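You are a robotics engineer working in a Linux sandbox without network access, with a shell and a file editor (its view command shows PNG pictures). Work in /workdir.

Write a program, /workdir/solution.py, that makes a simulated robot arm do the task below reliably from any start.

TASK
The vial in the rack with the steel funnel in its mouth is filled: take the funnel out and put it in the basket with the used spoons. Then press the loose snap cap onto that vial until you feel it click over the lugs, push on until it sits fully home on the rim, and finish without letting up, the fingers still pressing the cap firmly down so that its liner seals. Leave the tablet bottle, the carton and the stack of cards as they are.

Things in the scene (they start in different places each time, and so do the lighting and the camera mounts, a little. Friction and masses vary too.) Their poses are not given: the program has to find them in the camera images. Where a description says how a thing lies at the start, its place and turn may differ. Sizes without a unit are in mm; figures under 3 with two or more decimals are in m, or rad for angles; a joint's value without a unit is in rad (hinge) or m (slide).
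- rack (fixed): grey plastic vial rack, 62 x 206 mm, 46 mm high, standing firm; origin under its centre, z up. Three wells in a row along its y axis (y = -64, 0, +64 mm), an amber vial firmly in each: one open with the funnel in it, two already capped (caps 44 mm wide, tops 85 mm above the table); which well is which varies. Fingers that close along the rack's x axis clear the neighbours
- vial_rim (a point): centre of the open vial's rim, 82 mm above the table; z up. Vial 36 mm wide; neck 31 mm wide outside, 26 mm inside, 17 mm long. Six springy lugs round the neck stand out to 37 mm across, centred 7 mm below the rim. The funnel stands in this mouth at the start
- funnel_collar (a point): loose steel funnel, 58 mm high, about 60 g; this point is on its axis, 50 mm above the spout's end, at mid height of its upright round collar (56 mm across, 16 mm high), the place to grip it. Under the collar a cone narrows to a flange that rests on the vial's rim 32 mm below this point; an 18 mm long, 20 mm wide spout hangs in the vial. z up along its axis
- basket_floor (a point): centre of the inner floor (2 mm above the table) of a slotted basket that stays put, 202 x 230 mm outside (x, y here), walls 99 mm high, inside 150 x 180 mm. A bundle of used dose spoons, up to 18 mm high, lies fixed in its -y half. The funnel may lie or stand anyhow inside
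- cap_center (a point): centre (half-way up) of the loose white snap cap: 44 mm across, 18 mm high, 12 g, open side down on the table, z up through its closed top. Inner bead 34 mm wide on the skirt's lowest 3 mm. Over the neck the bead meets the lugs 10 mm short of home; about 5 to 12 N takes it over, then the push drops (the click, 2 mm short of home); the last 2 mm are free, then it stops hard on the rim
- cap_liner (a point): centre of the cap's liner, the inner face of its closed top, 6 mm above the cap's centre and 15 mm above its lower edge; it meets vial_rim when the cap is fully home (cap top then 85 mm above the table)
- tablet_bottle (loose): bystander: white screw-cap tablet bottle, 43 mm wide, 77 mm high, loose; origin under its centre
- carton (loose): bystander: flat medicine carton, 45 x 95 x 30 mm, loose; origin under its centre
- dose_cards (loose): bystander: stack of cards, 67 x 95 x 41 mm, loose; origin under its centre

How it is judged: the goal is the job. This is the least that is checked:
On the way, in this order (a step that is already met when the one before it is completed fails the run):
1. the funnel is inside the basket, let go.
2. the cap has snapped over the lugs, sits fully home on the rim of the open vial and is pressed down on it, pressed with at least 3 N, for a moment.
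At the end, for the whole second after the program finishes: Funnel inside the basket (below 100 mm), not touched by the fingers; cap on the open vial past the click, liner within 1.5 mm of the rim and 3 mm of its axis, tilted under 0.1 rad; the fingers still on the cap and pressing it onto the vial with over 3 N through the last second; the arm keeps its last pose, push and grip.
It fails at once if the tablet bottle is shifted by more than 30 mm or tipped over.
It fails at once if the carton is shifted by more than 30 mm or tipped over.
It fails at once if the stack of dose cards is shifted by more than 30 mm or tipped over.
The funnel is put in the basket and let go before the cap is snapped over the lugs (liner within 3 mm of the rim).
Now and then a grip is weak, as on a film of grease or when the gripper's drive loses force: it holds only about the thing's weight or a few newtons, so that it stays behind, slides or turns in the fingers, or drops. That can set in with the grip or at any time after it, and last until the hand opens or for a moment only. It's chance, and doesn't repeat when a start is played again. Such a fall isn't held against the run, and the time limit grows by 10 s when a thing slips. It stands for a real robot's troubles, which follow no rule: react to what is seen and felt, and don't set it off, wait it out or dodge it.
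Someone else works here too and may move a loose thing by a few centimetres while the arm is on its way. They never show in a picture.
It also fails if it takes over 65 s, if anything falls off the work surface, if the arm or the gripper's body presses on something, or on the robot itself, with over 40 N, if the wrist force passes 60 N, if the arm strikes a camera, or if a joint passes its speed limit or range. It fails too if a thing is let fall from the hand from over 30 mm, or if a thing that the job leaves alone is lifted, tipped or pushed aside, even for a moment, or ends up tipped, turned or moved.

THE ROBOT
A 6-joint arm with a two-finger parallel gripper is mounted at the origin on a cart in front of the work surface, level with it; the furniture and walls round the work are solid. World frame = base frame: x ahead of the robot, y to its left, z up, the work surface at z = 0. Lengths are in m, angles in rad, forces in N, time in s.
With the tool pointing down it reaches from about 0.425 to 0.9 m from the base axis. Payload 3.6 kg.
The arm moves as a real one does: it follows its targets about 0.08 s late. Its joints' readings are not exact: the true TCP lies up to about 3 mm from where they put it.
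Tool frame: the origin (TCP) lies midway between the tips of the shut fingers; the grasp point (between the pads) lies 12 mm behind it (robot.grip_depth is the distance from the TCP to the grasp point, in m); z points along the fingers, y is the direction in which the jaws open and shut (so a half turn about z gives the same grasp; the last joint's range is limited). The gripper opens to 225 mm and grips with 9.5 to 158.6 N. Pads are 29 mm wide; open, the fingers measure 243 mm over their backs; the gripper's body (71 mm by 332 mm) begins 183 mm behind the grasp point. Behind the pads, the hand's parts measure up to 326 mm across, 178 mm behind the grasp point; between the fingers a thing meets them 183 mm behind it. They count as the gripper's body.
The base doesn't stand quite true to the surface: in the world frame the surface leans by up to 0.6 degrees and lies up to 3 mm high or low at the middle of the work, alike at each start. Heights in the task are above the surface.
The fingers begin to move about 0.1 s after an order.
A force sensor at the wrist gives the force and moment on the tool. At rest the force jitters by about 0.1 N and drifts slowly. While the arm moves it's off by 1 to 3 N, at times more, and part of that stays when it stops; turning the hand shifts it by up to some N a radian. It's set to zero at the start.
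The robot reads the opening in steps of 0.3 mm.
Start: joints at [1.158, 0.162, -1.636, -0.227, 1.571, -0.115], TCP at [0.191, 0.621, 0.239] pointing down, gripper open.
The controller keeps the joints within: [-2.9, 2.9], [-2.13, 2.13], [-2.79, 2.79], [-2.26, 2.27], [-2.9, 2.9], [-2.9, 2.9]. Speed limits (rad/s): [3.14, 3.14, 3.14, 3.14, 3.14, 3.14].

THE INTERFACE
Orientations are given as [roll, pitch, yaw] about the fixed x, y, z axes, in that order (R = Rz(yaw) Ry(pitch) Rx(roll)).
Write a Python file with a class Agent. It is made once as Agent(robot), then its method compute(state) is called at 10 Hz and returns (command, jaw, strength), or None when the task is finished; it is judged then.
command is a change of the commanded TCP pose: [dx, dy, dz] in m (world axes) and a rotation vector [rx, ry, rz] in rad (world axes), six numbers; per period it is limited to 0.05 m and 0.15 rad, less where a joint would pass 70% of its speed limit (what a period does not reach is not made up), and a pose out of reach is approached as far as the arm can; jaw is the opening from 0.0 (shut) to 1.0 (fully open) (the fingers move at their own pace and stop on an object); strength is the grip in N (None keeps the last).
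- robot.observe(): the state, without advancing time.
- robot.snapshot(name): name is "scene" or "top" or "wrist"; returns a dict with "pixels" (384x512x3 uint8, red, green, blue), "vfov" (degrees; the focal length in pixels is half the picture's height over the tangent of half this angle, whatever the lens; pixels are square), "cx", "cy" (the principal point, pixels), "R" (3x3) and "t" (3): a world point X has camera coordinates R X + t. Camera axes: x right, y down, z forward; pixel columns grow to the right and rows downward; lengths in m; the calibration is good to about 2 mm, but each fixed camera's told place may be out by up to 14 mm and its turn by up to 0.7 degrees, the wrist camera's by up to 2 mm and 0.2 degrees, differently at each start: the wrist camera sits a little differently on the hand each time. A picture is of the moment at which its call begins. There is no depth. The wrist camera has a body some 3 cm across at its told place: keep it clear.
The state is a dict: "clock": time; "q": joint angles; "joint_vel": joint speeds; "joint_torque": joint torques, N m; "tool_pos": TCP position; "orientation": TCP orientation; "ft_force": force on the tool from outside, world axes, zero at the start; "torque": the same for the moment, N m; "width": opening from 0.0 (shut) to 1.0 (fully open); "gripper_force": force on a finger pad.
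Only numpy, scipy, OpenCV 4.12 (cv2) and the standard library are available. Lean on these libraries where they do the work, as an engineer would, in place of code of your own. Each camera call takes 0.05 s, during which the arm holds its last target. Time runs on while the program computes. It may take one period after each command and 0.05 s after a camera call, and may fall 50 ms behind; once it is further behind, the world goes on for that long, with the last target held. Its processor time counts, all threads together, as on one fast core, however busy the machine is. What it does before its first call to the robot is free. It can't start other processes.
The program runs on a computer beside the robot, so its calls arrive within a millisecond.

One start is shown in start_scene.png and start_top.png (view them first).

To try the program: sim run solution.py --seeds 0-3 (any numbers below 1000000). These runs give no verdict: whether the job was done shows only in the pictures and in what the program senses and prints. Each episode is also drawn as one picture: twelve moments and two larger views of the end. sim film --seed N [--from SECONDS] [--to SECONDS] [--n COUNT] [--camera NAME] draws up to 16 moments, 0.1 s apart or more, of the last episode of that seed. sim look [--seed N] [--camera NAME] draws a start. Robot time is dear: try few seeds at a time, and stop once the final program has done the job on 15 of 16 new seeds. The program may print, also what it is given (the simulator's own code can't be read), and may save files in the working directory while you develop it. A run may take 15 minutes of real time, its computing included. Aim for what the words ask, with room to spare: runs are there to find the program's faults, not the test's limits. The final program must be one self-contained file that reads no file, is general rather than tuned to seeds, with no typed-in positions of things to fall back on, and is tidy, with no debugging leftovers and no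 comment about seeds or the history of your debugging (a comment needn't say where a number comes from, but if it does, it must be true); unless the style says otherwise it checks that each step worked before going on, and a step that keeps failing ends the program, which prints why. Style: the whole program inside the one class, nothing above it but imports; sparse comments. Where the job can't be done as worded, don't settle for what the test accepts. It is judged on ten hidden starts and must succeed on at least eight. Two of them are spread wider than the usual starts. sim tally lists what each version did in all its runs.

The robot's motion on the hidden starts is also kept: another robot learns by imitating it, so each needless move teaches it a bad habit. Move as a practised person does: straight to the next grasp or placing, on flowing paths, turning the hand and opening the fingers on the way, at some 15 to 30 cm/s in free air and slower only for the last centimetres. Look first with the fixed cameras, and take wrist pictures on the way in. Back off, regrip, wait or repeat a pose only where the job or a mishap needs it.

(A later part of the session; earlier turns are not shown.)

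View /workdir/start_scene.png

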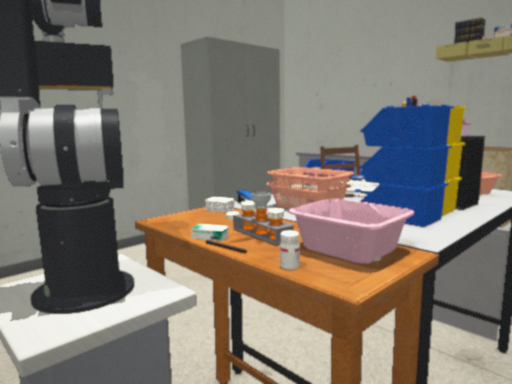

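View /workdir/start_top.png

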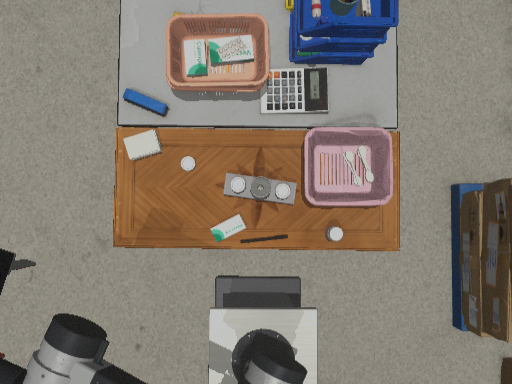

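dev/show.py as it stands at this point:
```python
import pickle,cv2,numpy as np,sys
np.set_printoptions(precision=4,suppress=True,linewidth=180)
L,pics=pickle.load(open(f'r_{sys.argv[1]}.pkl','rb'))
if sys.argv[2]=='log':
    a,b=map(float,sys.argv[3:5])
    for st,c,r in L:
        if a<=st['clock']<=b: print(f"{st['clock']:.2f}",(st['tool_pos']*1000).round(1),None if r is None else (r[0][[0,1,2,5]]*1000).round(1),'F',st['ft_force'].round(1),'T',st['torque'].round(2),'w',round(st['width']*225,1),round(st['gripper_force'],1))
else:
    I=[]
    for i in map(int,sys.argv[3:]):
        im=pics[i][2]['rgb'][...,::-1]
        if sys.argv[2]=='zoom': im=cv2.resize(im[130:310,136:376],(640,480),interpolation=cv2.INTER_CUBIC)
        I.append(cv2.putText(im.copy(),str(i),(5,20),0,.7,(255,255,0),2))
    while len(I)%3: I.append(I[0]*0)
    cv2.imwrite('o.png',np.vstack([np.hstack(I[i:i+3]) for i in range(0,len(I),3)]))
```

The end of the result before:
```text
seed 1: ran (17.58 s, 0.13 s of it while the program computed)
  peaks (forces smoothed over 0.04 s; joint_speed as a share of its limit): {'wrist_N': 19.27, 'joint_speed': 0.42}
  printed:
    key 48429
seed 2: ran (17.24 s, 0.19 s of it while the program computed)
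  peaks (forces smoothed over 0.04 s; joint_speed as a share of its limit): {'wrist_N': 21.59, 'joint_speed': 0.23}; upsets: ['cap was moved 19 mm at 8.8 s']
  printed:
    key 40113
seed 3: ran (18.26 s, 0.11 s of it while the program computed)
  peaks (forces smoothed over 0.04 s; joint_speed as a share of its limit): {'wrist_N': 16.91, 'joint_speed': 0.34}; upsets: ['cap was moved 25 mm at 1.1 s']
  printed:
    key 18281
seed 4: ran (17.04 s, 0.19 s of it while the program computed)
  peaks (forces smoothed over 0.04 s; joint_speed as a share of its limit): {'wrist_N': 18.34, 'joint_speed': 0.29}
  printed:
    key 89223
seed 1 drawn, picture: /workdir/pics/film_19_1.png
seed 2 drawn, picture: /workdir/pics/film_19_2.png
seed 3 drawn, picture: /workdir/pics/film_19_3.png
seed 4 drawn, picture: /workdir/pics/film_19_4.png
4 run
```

```bash
cd /workdir/dev; for k in 48429 40113 18281 89223; do echo == $k; grep -E "heights|new|grip|offset|press|short" r_$k.txt; grep rack r_$k.txt | tail -1; done; python3 show.py 48429 log 3.5 5.5
```

View /workdir/pics/film_19_3.png

```text
== 48429
4.03 grip 0.055624610868985146 25.339308371978532
7.63 heights [0.0475, np.float64(0.019357562286263938)]
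11.53 new 157 [ 0.533 -0.252] 116.0 173.0 True
11.78 grip 0.04253646713510629 60.006056833299226
11.78 offset [0.00040908 0.0006377 ] 0.011300292876601866
13.43 offset [-0.00053592  0.00075812] 0.011300292876601866
13.68 offset [-0.000325    0.00081024] 0.011300292876601866
13.68 press 29.46 0.0 [ 0.7 -0.2 -1. ] [-1.59 -0.01] False
13.83 press 25.61 0.5 [1.  0.2 0. ] [-0.53  0.1 ] False
13.93 press 23.61 0.2 [0.  0.4 0.2] [0.16 0.37] False
14.03 press 21.42 0.0 [0.3 0.3 0. ] [0.52 0.5 ] False
14.13 press 19.31 0.0 [0.2 0.4 0.2] [0.46 0.48] False
14.23 press 17.24 0.8 [0.2 0.1 0.9] [0.26 0.23] False
14.33 press 15.39 -0.0 [-0.   0.2  0.2] [ 0.29 -0.32] False
14.43 press 14.08 -0.1 [0.1 0.6 0. ] [ 0.33 -0.67] False
14.53 press 12.79 -0.2 [-0.   0.6 -0. ] [ 0.38 -0.91] False
14.63 press 11.51 -0.1 [0.4 0.4 0.1] [ 0.41 -1.04] False
14.73 press 10.35 4.3 [-1.3 -0.1  4.5] [ 0.28 -1.11] False
14.83 press 9.72 9.9 [-3.  -1.4 10.1] [-0.34 -1.16] False
14.93 press 8.51 6.3 [-2.4 -0.8  6.5] [-0.36 -1.15] False
15.03 press 6.49 -0.1 [ 0.4 -2.4  0.1] [ 0.3  -0.88] False
15.13 press 4.66 -2.7 [ 1.2 -0.4 -2.5] [ 0.73 -0.87] True
15.23 press 3.34 -5.2 [ 2.1 -1.  -5.1] [ 0.87 -0.84] True
15.33 press 2.78 -2.1 [ 0.3 -0.2 -1.9] [ 0.7  -0.89] True
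15.43 press 2.43 0.3 [0.2 0.1 0.4] [ 0.3  -0.92] True
15.53 press 1.9 -0.0 [0.2 0.4 0.1] [ 0.17 -0.94] True
15.63 press 1.19 -0.2 [ 0.1  0.2 -0.1] [ 0.25 -0.94] True
15.73 press 0.45 -0.4 [ 0.2  0.6 -0.2] [ 0.34 -0.93] True
15.83 press 0.32 8.6 [-2.6 -0.1  8.8] [-0.16 -0.98] True
15.93 press 0.3 14.1 [-6.  -0.7 14.3] [-0.59 -1.01] True
16.03 press 0.27 16.9 [-8.3 -1.2 17.1] [-0.64 -1.02] True
16.13 press 0.28 17.1 [-8.3 -1.1 17.3] [-0.66 -1.02] True
16.23 press 0.27 17.1 [-8.2 -1.2 17.3] [-0.64 -1.01] True
16.23 short -0.0014515746029987433
16.23 rack [0.5922 0.1342 0.2725 0.0013]
== 40113
4.19 grip 0.05529740727563817 24.986757157747306
6.99 heights [0.0475, np.float64(0.019770481754340378)]
10.59 new 191 [ 0.551 -0.153] 127.0 196.0 True
10.84 grip 0.042863670728453256 60.00155995275918
10.84 offset [-0.00089163 -0.00140849] 0.01126881231948777
12.79 offset [-0.0010456  -0.00131886] 0.01126881231948777
13.04 offset [-0.00106343 -0.0012867 ] 0.01126881231948777
13.04 press 26.9 0.0 [-0.2  0.1 -0.4] [-0.07 -0.21] False
13.19 press 25.35 0.4 [ 0.4 -0.7  0.4] [-0.27 -0.08] False
13.29 press 23.24 0.0 [0.2 0.5 0.3] [-0.14  0.09] False
13.39 press 21.03 -0.4 [ 0.5  0.1 -0.1] [0.07 0.08] False
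13.49 press 18.95 0.0 [-0.  -0.   0.1] [0.12 0.08] False
13.59 press 17.14 -0.4 [-0.6 -0.5 -0.4] [0.11 0.08] False
13.69 press 15.83 0.1 [ 0.2 -0.1  0.2] [0.02 0.08] False
13.79 press 14.57 0.1 [ 0.  -0.5  0.1] [-0.01  0.09] False
13.89 press 13.28 0.2 [-0.1  0.   0.3] [-0.01  0.08] False
13.99 press 11.97 0.1 [-0.  -0.1  0.2] [-0.    0.09] False
14.09 press 10.68 0.1 [ 0.5 -0.2  0.2] [-0.02  0.08] False
14.19 press 9.37 0.5 [0.  0.  0.6] [-0.01  0.09] False
14.29 press 8.52 9.1 [-2.7  0.2  9.1] [-0.5  0.1] False
14.39 press 7.6 8.4 [-2.3 -0.1  8.5] [-0.89  0.13] False
14.49 press 5.73 1.1 [-0.6  0.2  1.2] [-0.22  0.1 ] False
14.59 press 3.97 -3.6 [ 0.6  0.3 -3.5] [0.24 0.07] True
14.69 press 2.5 -7.3 [ 2.1 -0.6 -7.2] [0.59 0.06] True
14.79 press 1.8 -4.1 [ 0.6 -0.5 -4. ] [0.43 0.07] True
14.89 press 1.43 -0.8 [-0.4  0.1 -0.7] [-0.01  0.08] True
14.99 press 0.98 0.3 [-0.2 -0.2  0.3] [-0.33  0.1 ] True
15.09 press 0.3 0.2 [-0.6  0.3  0.3] [-0.29  0.1 ] True
15.19 press -0.43 -0.1 [-0.1  0.3 -0.1] [-0.18  0.1 ] True
15.29 press -1.08 7.4 [-3.2  0.2  7.5] [-0.16  0.08] True
15.39 press -1.08 9.5 [-2.8  0.1  9.6] [-0.77  0.13] True
15.49 press -1.1 13.9 [-4.8  0.2 14. ] [-1.07  0.14] True
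15.59 press -1.12 18.6 [-8.5  0.3 18.7] [-1.17  0.15] True
15.69 press -1.13 19.6 [-9.1  0.4 19.6] [-1.17  0.14] True
15.79 press -1.14 19.7 [-9.3  0.3 19.8] [-1.17  0.15] True
15.89 press -1.13 19.6 [-9.3  0.3 19.7] [-1.18  0.14] True
15.89 short -0.0015286455133154977
15.89 rack [ 0.5243  0.1079 -0.2447 -0.0007]
== 18281
4.11 grip 0.05627901805567908 25.11221954906561
7.31 heights [np.float64(0.024111311212158187), np.float64(0.01914383385375067)]
11.41 new 119 [ 0.479 -0.206] 126.0 201.0 True
11.66 grip 0.042863670728453256 60.0034485773358
11.66 offset [-0.00044073 -0.00074262] 0.011285094769977497
14.26 press 26.95 0.0 [-0.5  0.1 -1.1] [-0.78 -0.28] False
14.41 press 25.54 0.8 [ 0.2 -0.   0.5] [-0.44 -0.27] False
14.51 press 23.44 0.0 [-0.4  0.5 -0.2] [ 0.12 -0.27] False
14.61 press 21.21 0.0 [-0.3 -0.3 -0. ] [ 0.48 -0.27] False
14.71 press 19.14 0.0 [-0.5  0.2 -0.1] [ 0.44 -0.27] False
14.81 press 17.1 0.3 [-0.1 -0.2  0.2] [ 0.25 -0.28] False
14.91 press 15.27 -0.2 [-0.3 -0.2 -0.3] [ 0.18 -0.26] False
15.01 press 14.0 0.0 [-0.2  0.3 -0. ] [ 0.09 -0.15] False
15.11 press 12.84 1.1 [0.4 2.2 1. ] [-0.07  0.  ] False
15.21 press 11.57 1.1 [0.  2.6 1. ] [-0.09  0.03] False
15.31 press 10.29 3.5 [-0.6  1.6  3.4] [-0.11  0.08] False
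15.41 press 9.56 11.8 [-4.   1.8 11.7] [-0.61  0.13] False
15.51 press 8.51 9.4 [-2.3  3.3  9.3] [-0.78  0.11] False
15.61 press 6.49 -0.4 [ 0.5  5.3 -0.5] [-0.09  0.06] False
15.71 press 4.75 -1.6 [ 3.1  5.3 -1.7] [0.17 0.05] True
15.81 press 3.57 -4.8 [ 4.1  7.9 -4.8] [0.19 0.01] True
15.91 press 2.69 -3.7 [ 3.4  8.2 -3.7] [ 0.26 -0.01] True
16.01 press 2.08 0.2 [1.6 5.8 0.1] [0.13 0.05] True
16.11 press 1.25 -1.2 [-0.4 -0.1 -1.2] [0.32 0.77] True
16.21 press 0.93 4.5 [-1.3 -0.3  4.5] [-0.    0.82] True
16.31 press 0.76 7.5 [-1.7  0.3  7.4] [-0.41  0.82] True
16.41 press 0.67 9.8 [-3.1  0.6  9.7] [-0.73  0.81] True
16.51 press 0.6 13.5 [-5.3  1.2 13.4] [-0.91  0.8 ] True
16.61 press 0.56 15.3 [-6.7  2.  15.2] [-0.98  0.79] True
16.71 press 0.57 15.4 [-6.8  2.  15.3] [-1.02  0.77] True
16.81 press 0.54 15.4 [-6.8  2.1 15.3] [-0.99  0.79] True
16.91 press 0.57 15.3 [-6.6  2.2 15.2] [-1.01  0.77] True
16.91 short -0.0017341415506274516
16.91 rack [ 6.209e-01  1.040e-02  5.470e-02 -1.000e-04]
== 89223
4.04 grip 0.05627901805567908 25.036025844853498
7.34 heights [0.0475, np.float64(0.01705449568937227)]
11.04 grip 0.04319087432180023 60.527601517587755
11.04 offset [-0.00068171 -0.00083768] 0.01124517654135633
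12.79 offset [-0.00064971 -0.0006237 ] 0.01124517654135633
13.04 offset [-0.00075566 -0.00078136] 0.01124517654135633
13.04 press 26.79 0.0 [ 0.2 -0.1 -0.6] [-1.03 -0.46] False
13.19 press 25.4 0.6 [0.  0.2 0.6] [-0.66 -0.32] False
13.29 press 23.29 0.0 [ 0.   0.9 -0. ] [ 0.   -0.08] False
13.39 press 21.08 0.0 [-0.4  0.7  0.2] [0.44 0.06] False
13.49 press 18.99 0.2 [-0.1  0.1  0.3] [0.44 0.1 ] False
13.59 press 17.14 -0.3 [-0.2  0.3 -0.1] [0.3  0.08] False
13.69 press 15.84 0.2 [0.  0.5 0.3] [0.09 0.36] False
13.79 press 14.57 -0.2 [-0.1 -0.4 -0. ] [0.07 0.36] False
13.89 press 13.26 -0.1 [0.3 0.2 0.1] [0.08 0.37] False
13.99 press 11.97 0.2 [0.1 0.3 0.4] [0.08 0.36] False
14.09 press 10.68 0.6 [0.5 0.7 0.8] [0.07 0.36] False
14.19 press 9.91 8.9 [-2.6  0.8  9.1] [-0.45  0.31] False
14.29 press 9.01 7.8 [-2.7  0.8  8. ] [-0.81  0.27] False
14.39 press 7.16 1.1 [-0.4  1.6  1.3] [-0.23  0.3 ] False
14.49 press 5.27 -4.5 [ 1.5  1.7 -4.3] [0.29 0.33] True
14.59 press 3.61 -6.2 [ 2.1  2.  -6. ] [0.58 0.35] True
14.69 press 2.75 -1.2 [-0.2  0.5 -1.1] [0.33 0.37] True
14.79 press 2.34 -0.0 [ 0.1 -0.1  0.1] [-0.01  0.35] True
14.89 press 1.75 -0.5 [ 0.3 -0.  -0.3] [-0.08  0.36] True
14.99 press 1.05 0.0 [-0.1  0.1  0.2] [-0.01  0.36] True
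15.09 press 0.36 0.1 [-0.3 -0.4  0.3] [0.03 0.36] True
15.19 press 0.31 8.5 [-2.1 -0.3  8.7] [-0.57  0.31] True
15.29 press 0.28 13.6 [-4.6  0.  13.8] [-1.02  0.29] True
15.39 press 0.27 15.5 [-5.1  0.3 15.7] [-1.16  0.26] True
15.49 press 0.27 16.9 [-6.9  0.5 17. ] [-1.19  0.26] True
15.59 press 0.25 16.8 [-6.9  0.4 16.9] [-1.18  0.27] True
15.69 press 0.27 15.9 [-6.5  0.6 16.1] [-1.19  0.26] True
15.69 short 0.00041936083998786515
15.69 rack [ 0.5845  0.1081 -0.2488 -0.0011]
3.58 [594.6 134.1 113.2] [ 0.   0.  -2.8  0. ] F [-0.3 -0.  -1.7] T [0.   0.05 0.01] w 82.1 0.0
3.68 [593.4 133.9 107.1] [0. 0. 0. 0.] F [-0.3  0.3 -1.5] T [ 0.    0.04 -0.01] w 82.1 0.0
3.78 [593.  133.9 104.8] [0. 0. 0. 0.] F [ 0.2  0.7 -0.6] T [ 0.01  0.02 -0.01] w 82.1 0.0
3.88 [592.9 133.9 104.7] [0. 0. 0. 0.] F [ 0.6  0.4 -0.2] T [ 0.   -0.04 -0.02] w 73.6 0.0
4.03 [592.8 133.9 104.6] [0.  0.  1.5 0. ] F [0.  0.3 0.9] T [-0.01  0.01 -0.02] w 55.6 25.3
4.13 [592.8 133.9 104.6] [0.  0.  4.5 0. ] F [0.1 0.5 1. ] T [0.   0.01 0.  ] w 55.6 25.0
4.23 [592.2 133.8 104.5] [ 0.   0.  10.5  0. ] F [2.6 0.  8.7] T [ 0.09 -0.96  0.  ] w 55.6 25.0
4.33 [589.6 133.6 107.5] [ 0.   0.  16.5  0. ] F [10.9  0.9 -4.6] T [ 0.75 -4.23 -0.01] w 55.6 25.0
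4.43 [589.7 133.6 119.4] [-0.9 -5.9 14.3  0. ] F [ 6.   1.3 -2.5] T [ 0.45 -2.28  0.  ] w 55.6 25.0
4.53 [588.7 132.6 134.6] [ -1.7 -11.9  10.8   0. ] F [1.2 2.2 0.2] T [ 0.23 -0.03 -0.02] w 55.6 25.0
4.63 [587.8 125.8 148.1] [ -2.6 -17.8   6.2   0. ] F [2.7 1.9 0.7] T [ 0.19 -0.08 -0.01] w 55.6 25.0
4.73 [586.1 112.3 158.1] [ -3.5 -23.7   0.3   0. ] F [1.2 1.9 1.5] T [ 0.2  -0.06 -0.  ] w 55.6 25.0
4.88 [586.8  91.3 167.8] [ -4.1 -27.7   0.    0. ] F [1.8 3.5 1. ] T [ 0.48 -0.18 -0.02] w 55.6 25.0
4.98 [586.   67.  171.3] [ -4.1 -27.7   0.    0. ] F [-0.2  0.1  2.3] T [ 0.13 -0.08  0.01] w 55.6 25.0
5.08 [581.7  39.2 171.2] [ -4.1 -27.7   0.    0. ] F [-0.7  1.3 -0.4] T [ 0.   -0.01 -0.02] w 55.6 25.0
5.18 [577.3  11.2 171. ] [ -4.1 -27.7   0.    0. ] F [0.8 0.2 0.9] T [ 0.01 -0.01  0.  ] w 55.6 25.0
5.28 [573.  -16.6 170.9] [ -4.1 -27.7   0.    0. ] F [-0.5 -0.8 -1.4] T [ 0.   -0.01 -0.  ] w 55.6 25.0
5.38 [568.8 -44.4 170.8] [ -4.1 -27.7   0.    0. ] F [-0.4 -0.8 -2.3] T [ 0.01 -0.01 -0.  ] w 55.6 25.0
5.48 [564.6 -72.2 170.8] [ -4.1 -27.7   0.    0. ] F [ 0.3  0.8 -0.1] T [ 0.03 -0.01 -0.01] w 55.6 25.0
```

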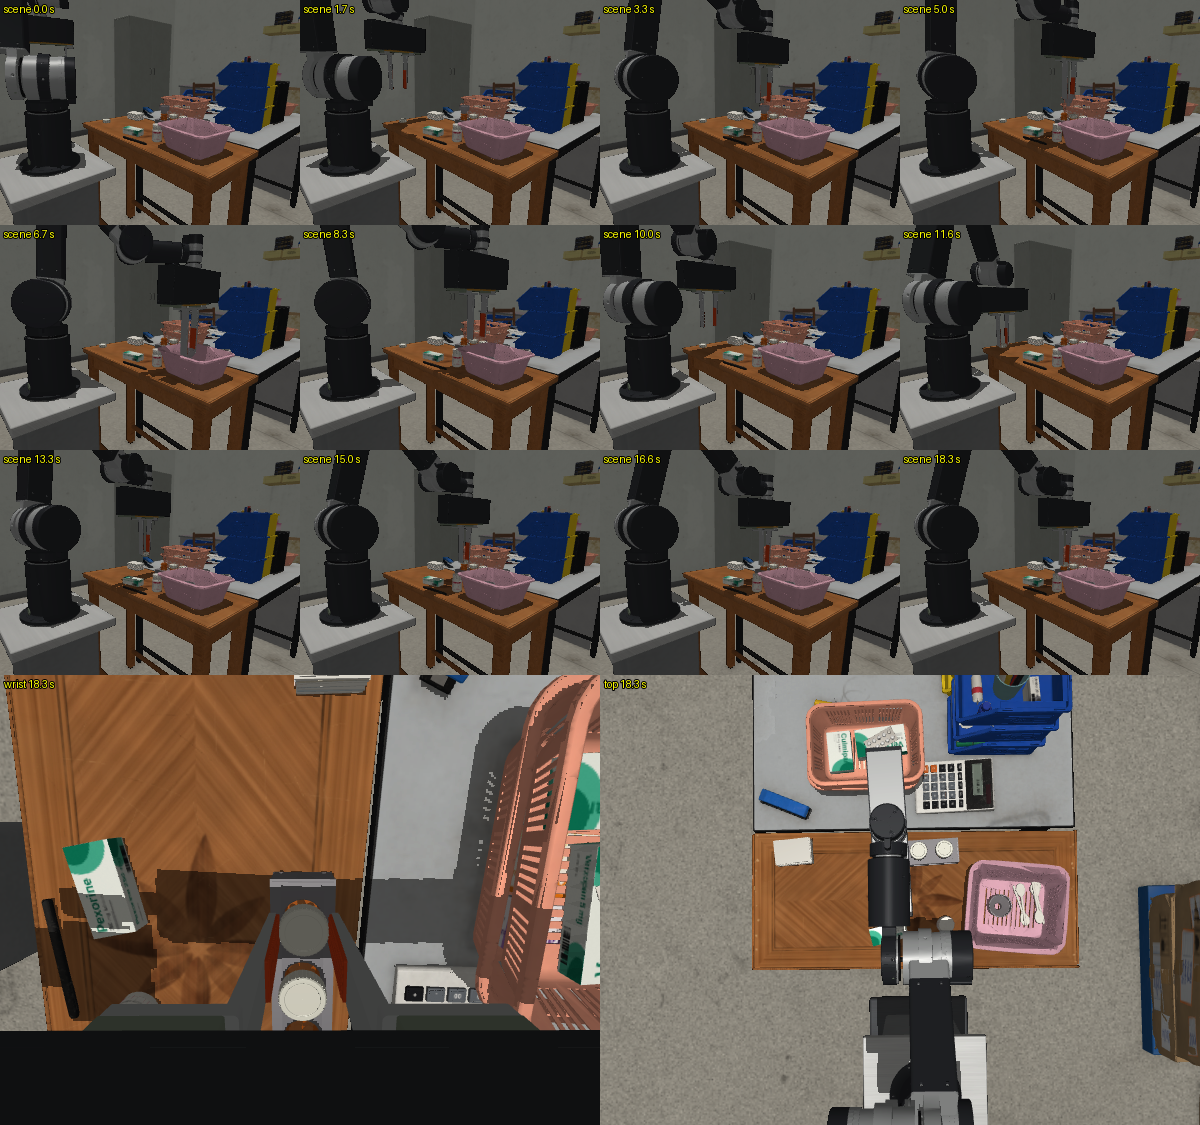

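```bash
cd /workdir/dev; grep -vE "press" r_18281.txt | cut -c1-120; grep -B1 -A8 "PIC.*top" r_89223.txt | tail -12; python3 show.py 18281 zoom 14 15 16 17 18 4
```

View /workdir/dev/o.png

```text
0.00 PIC 0 top [0.1906 0.6211 0.238 ] 0.0
1.86 PIC 1 wrist [0.4125 0.3284 0.1915] 0.277
1.86 disc 0.0475 [0.4249 0.389 ] 20.75 1.0 0.88
2.41 PIC 2 wrist [0.4942 0.2173 0.1729] 0.277
2.41 disc 0.0475 [0.4298 0.3819] 20.59 1.0 0.88
2.96 PIC 3 wrist [0.5744 0.1092 0.1518] 0.223
2.96 disc 0.085 [0.6209 0.01  ] 21.4 0.58 0.74
2.96 rack [ 0.6209  0.01    0.0873 -0.    ]
2.96 disc 0.0475 [ 0.4337 -0.0561] 20.8 0.25 0.31
3.41 PIC 4 wrist [0.618  0.0742 0.1337] 0.002
3.41 disc 0.085 [0.6209 0.0103] 21.32 0.75 0.74
3.41 rack [6.209e-01 1.030e-02 8.730e-02 1.000e-04]
3.41 disc 0.0475 [ 0.4544 -0.0331] 19.71 0.58 0.55
3.96 PIC 5 wrist [0.6159 0.0741 0.1036] 0.0
3.96 disc 0.0851 [0.6209 0.0101] 21.13 0.61 0.72
3.96 rack [6.209e-01 1.030e-02 8.730e-02 3.000e-04]
3.96 disc 0.0475 [ 0.456  -0.0309] 19.2 0.58 0.52
4.11 grip 0.05627901805567908 25.11221954906561
4.81 PIC 6 wrist [0.6028 0.0542 0.1577] 0.18
4.81 disc 0.0853 [ 0.6242 -0.0534] 21.94 0.74 0.78
4.81 disc 0.0853 [0.6296 0.0019] 19.3 0.24 0.29
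4.81 rack [6.209e-01 1.030e-02 5.960e-02 3.000e-04]
4.81 disc 0.0475 [ 0.4251 -0.0737] 20.8 0.72 0.76
5.76 PIC 7 wrist [ 0.5026 -0.1555  0.1703] 0.186
5.76 disc 0.0853 [ 0.6239 -0.0531] 21.93 0.64 0.77
5.76 disc 0.0853 [0.6207 0.0107] 21.65 0.83 0.77
5.76 rack [6.209e-01 1.040e-02 5.390e-02 5.000e-04]
5.76 disc 0.0475 [ 0.4322 -0.056 ] 21.22 0.86 0.86
7.31 heights [np.float64(0.024111311212158187), np.float64(0.01914383385375067)]
9.51 PIC 8 wrist [0.449  0.2078 0.1283] 0.28
9.51 disc 0.0185 [0.4261 0.3869] 21.95 0.99 0.88
10.16 PIC 9 wrist [0.4284 0.3565 0.1176] 0.147
10.16 disc 0.0185 [0.4265 0.3868] 22.02 1.0 0.87
10.51 PIC 10 wrist [0.4301 0.3865 0.0733] 0.007
10.51 disc 0.0185 [0.4266 0.388 ] 22.92 0.61 0.84
10.76 PIC 11 wrist [0.4299 0.3885 0.0402] 0.0
10.76 disc 0.0185 [0.4266 0.3884] 22.99 0.56 0.83
11.41 PIC 12 top [0.4269 0.389  0.0074] 0.0
11.41 new 119 [ 0.479 -0.206] 126.0 201.0 True
11.66 grip 0.042863670728453256 60.0034485773358
11.66 PIC 13 wrist [0.4267 0.3889 0.0073] 0.0
11.66 disc 0.0185 [0.4275 0.3885] 23.04 0.57 0.82
11.66 offset [-0.00044073 -0.00074262] 0.011285094769977497
14.01 PIC 14 wrist [0.6196 0.0756 0.1121] 0.0
14.01 disc 0.0855 [0.6209 0.0109] 21.45 0.81 0.74
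14.01 rack [6.209e-01 1.050e-02 5.430e-02 4.000e-04]
14.01 disc 0.1234 [0.6201 0.076 ] 22.91 0.43 0.54
14.26 PIC 15 wrist [0.6175 0.0754 0.1008] 0.0
14.26 disc 0.0854 [0.621  0.0108] 21.52 0.78 0.74
14.26 rack [6.209e-01 1.050e-02 5.430e-02 2.000e-04]
14.26 disc 0.1121 [0.6179 0.0754] 23.11 0.46 0.58
16.91 PIC 16 wrist [0.6178 0.0743 0.0745] 0.0
16.91 disc 0.0852 [0.621  0.0108] 21.44 0.82 0.75
16.91 rack [ 6.209e-01  1.040e-02  5.470e-02 -1.000e-04]
16.91 disc 0.0852 [0.6183 0.0754] 22.87 0.64 0.76
16.91 short -0.0017341415506274516
2.79 PIC 3 wrist [0.5418 0.154  0.1528] 0.221
--
10.19 disc 0.0171 [0.4477 0.2011] 21.9 0.97 0.87
10.84 PIC 12 top [0.4482 0.2016 0.0062] 0.0
11.04 grip 0.04319087432180023 60.527601517587755
11.04 PIC 13 wrist [0.4479 0.2017 0.0058] 0.0
11.04 disc 0.0171 [0.4486 0.2008] 21.76 0.82 0.87
11.04 offset [-0.00068171 -0.00083768] 0.01124517654135633
12.79 PIC 14 wrist [0.5868 0.1101 0.1106] 0.0
12.79 disc 0.0841 [0.5688 0.0462] 21.52 0.9 0.76
12.79 disc 0.0841 [0.6002 0.1701] 21.23 1.0 0.71
12.79 rack [ 0.5845  0.1081 -0.2484 -0.0009]
Traceback (most recent call last):
  File "/workdir/dev/show.py", line 11, in <module>
    im=pics[i][2]['rgb'][...,::-1]
       ~~~~^^^
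IndexError: list index out of range
```

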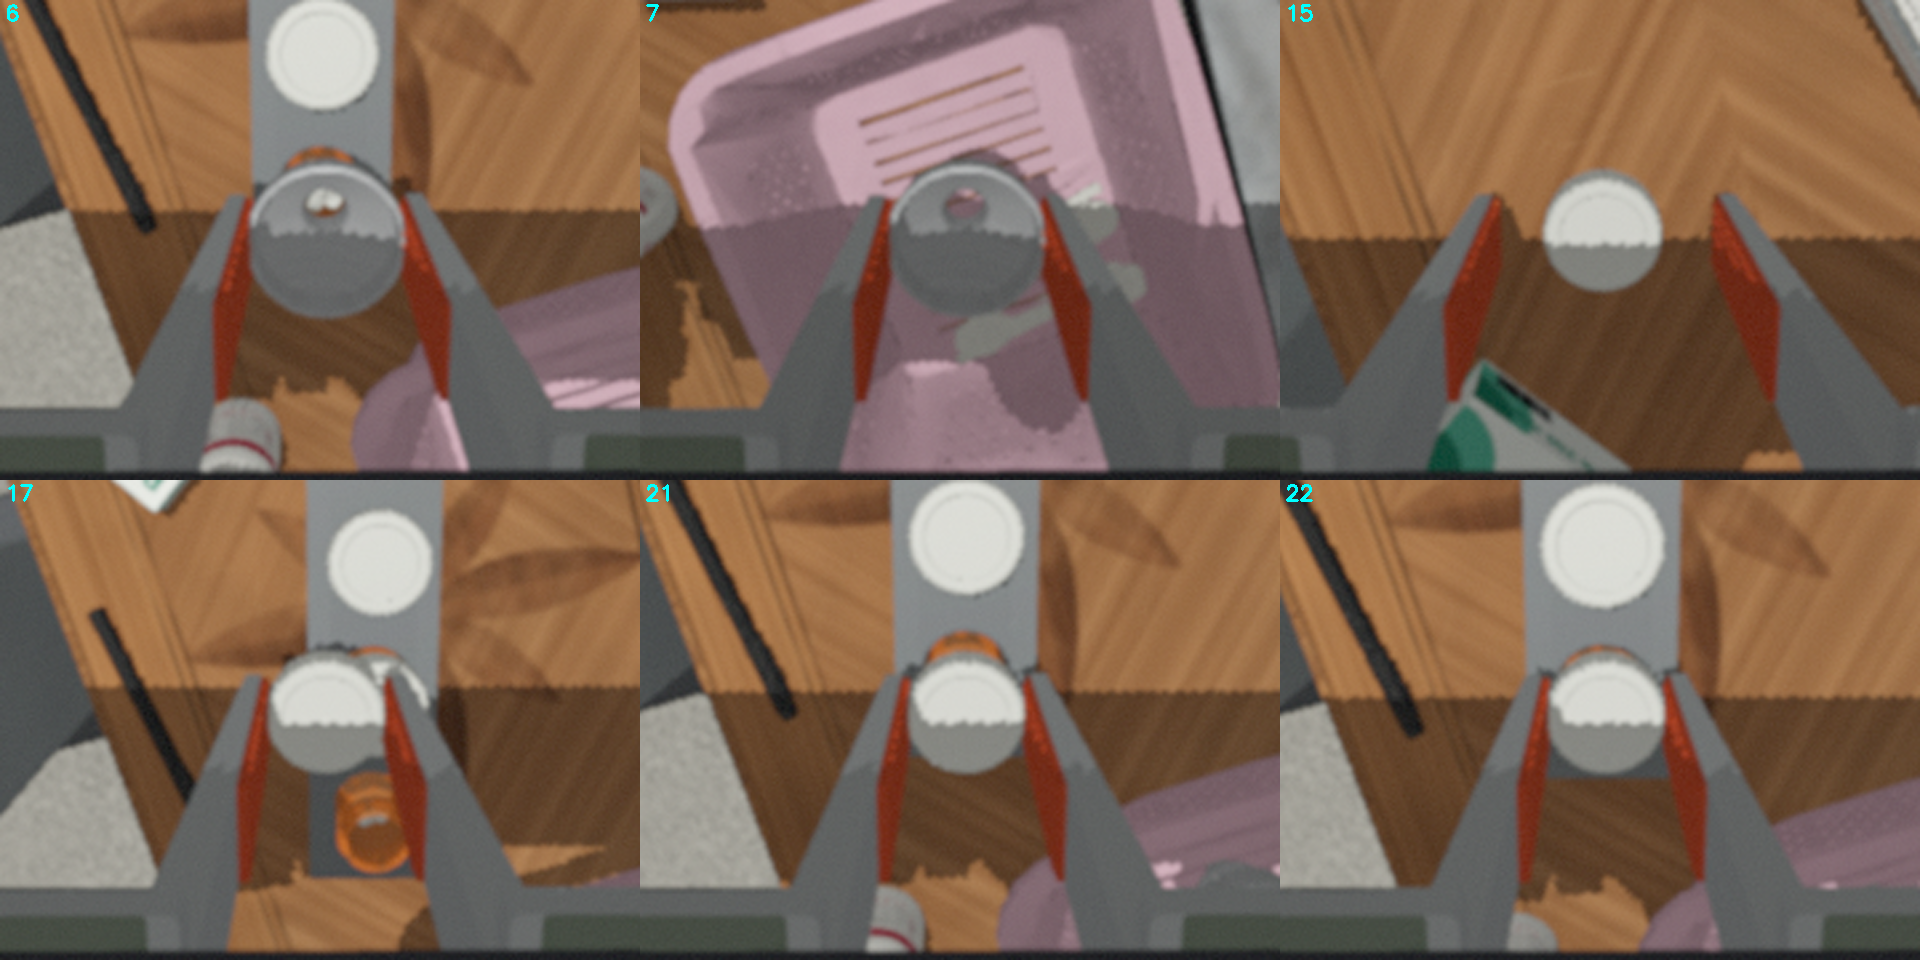

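```bash
cd /workdir/dev; python3 show.py 18281 zoom 9 11 13 14 15 16; cp o.png o1.png; python3 show.py 18281 full 4 5 6 7 12 0
```

View /workdir/dev/o1.png

View /workdir/dev/o.png

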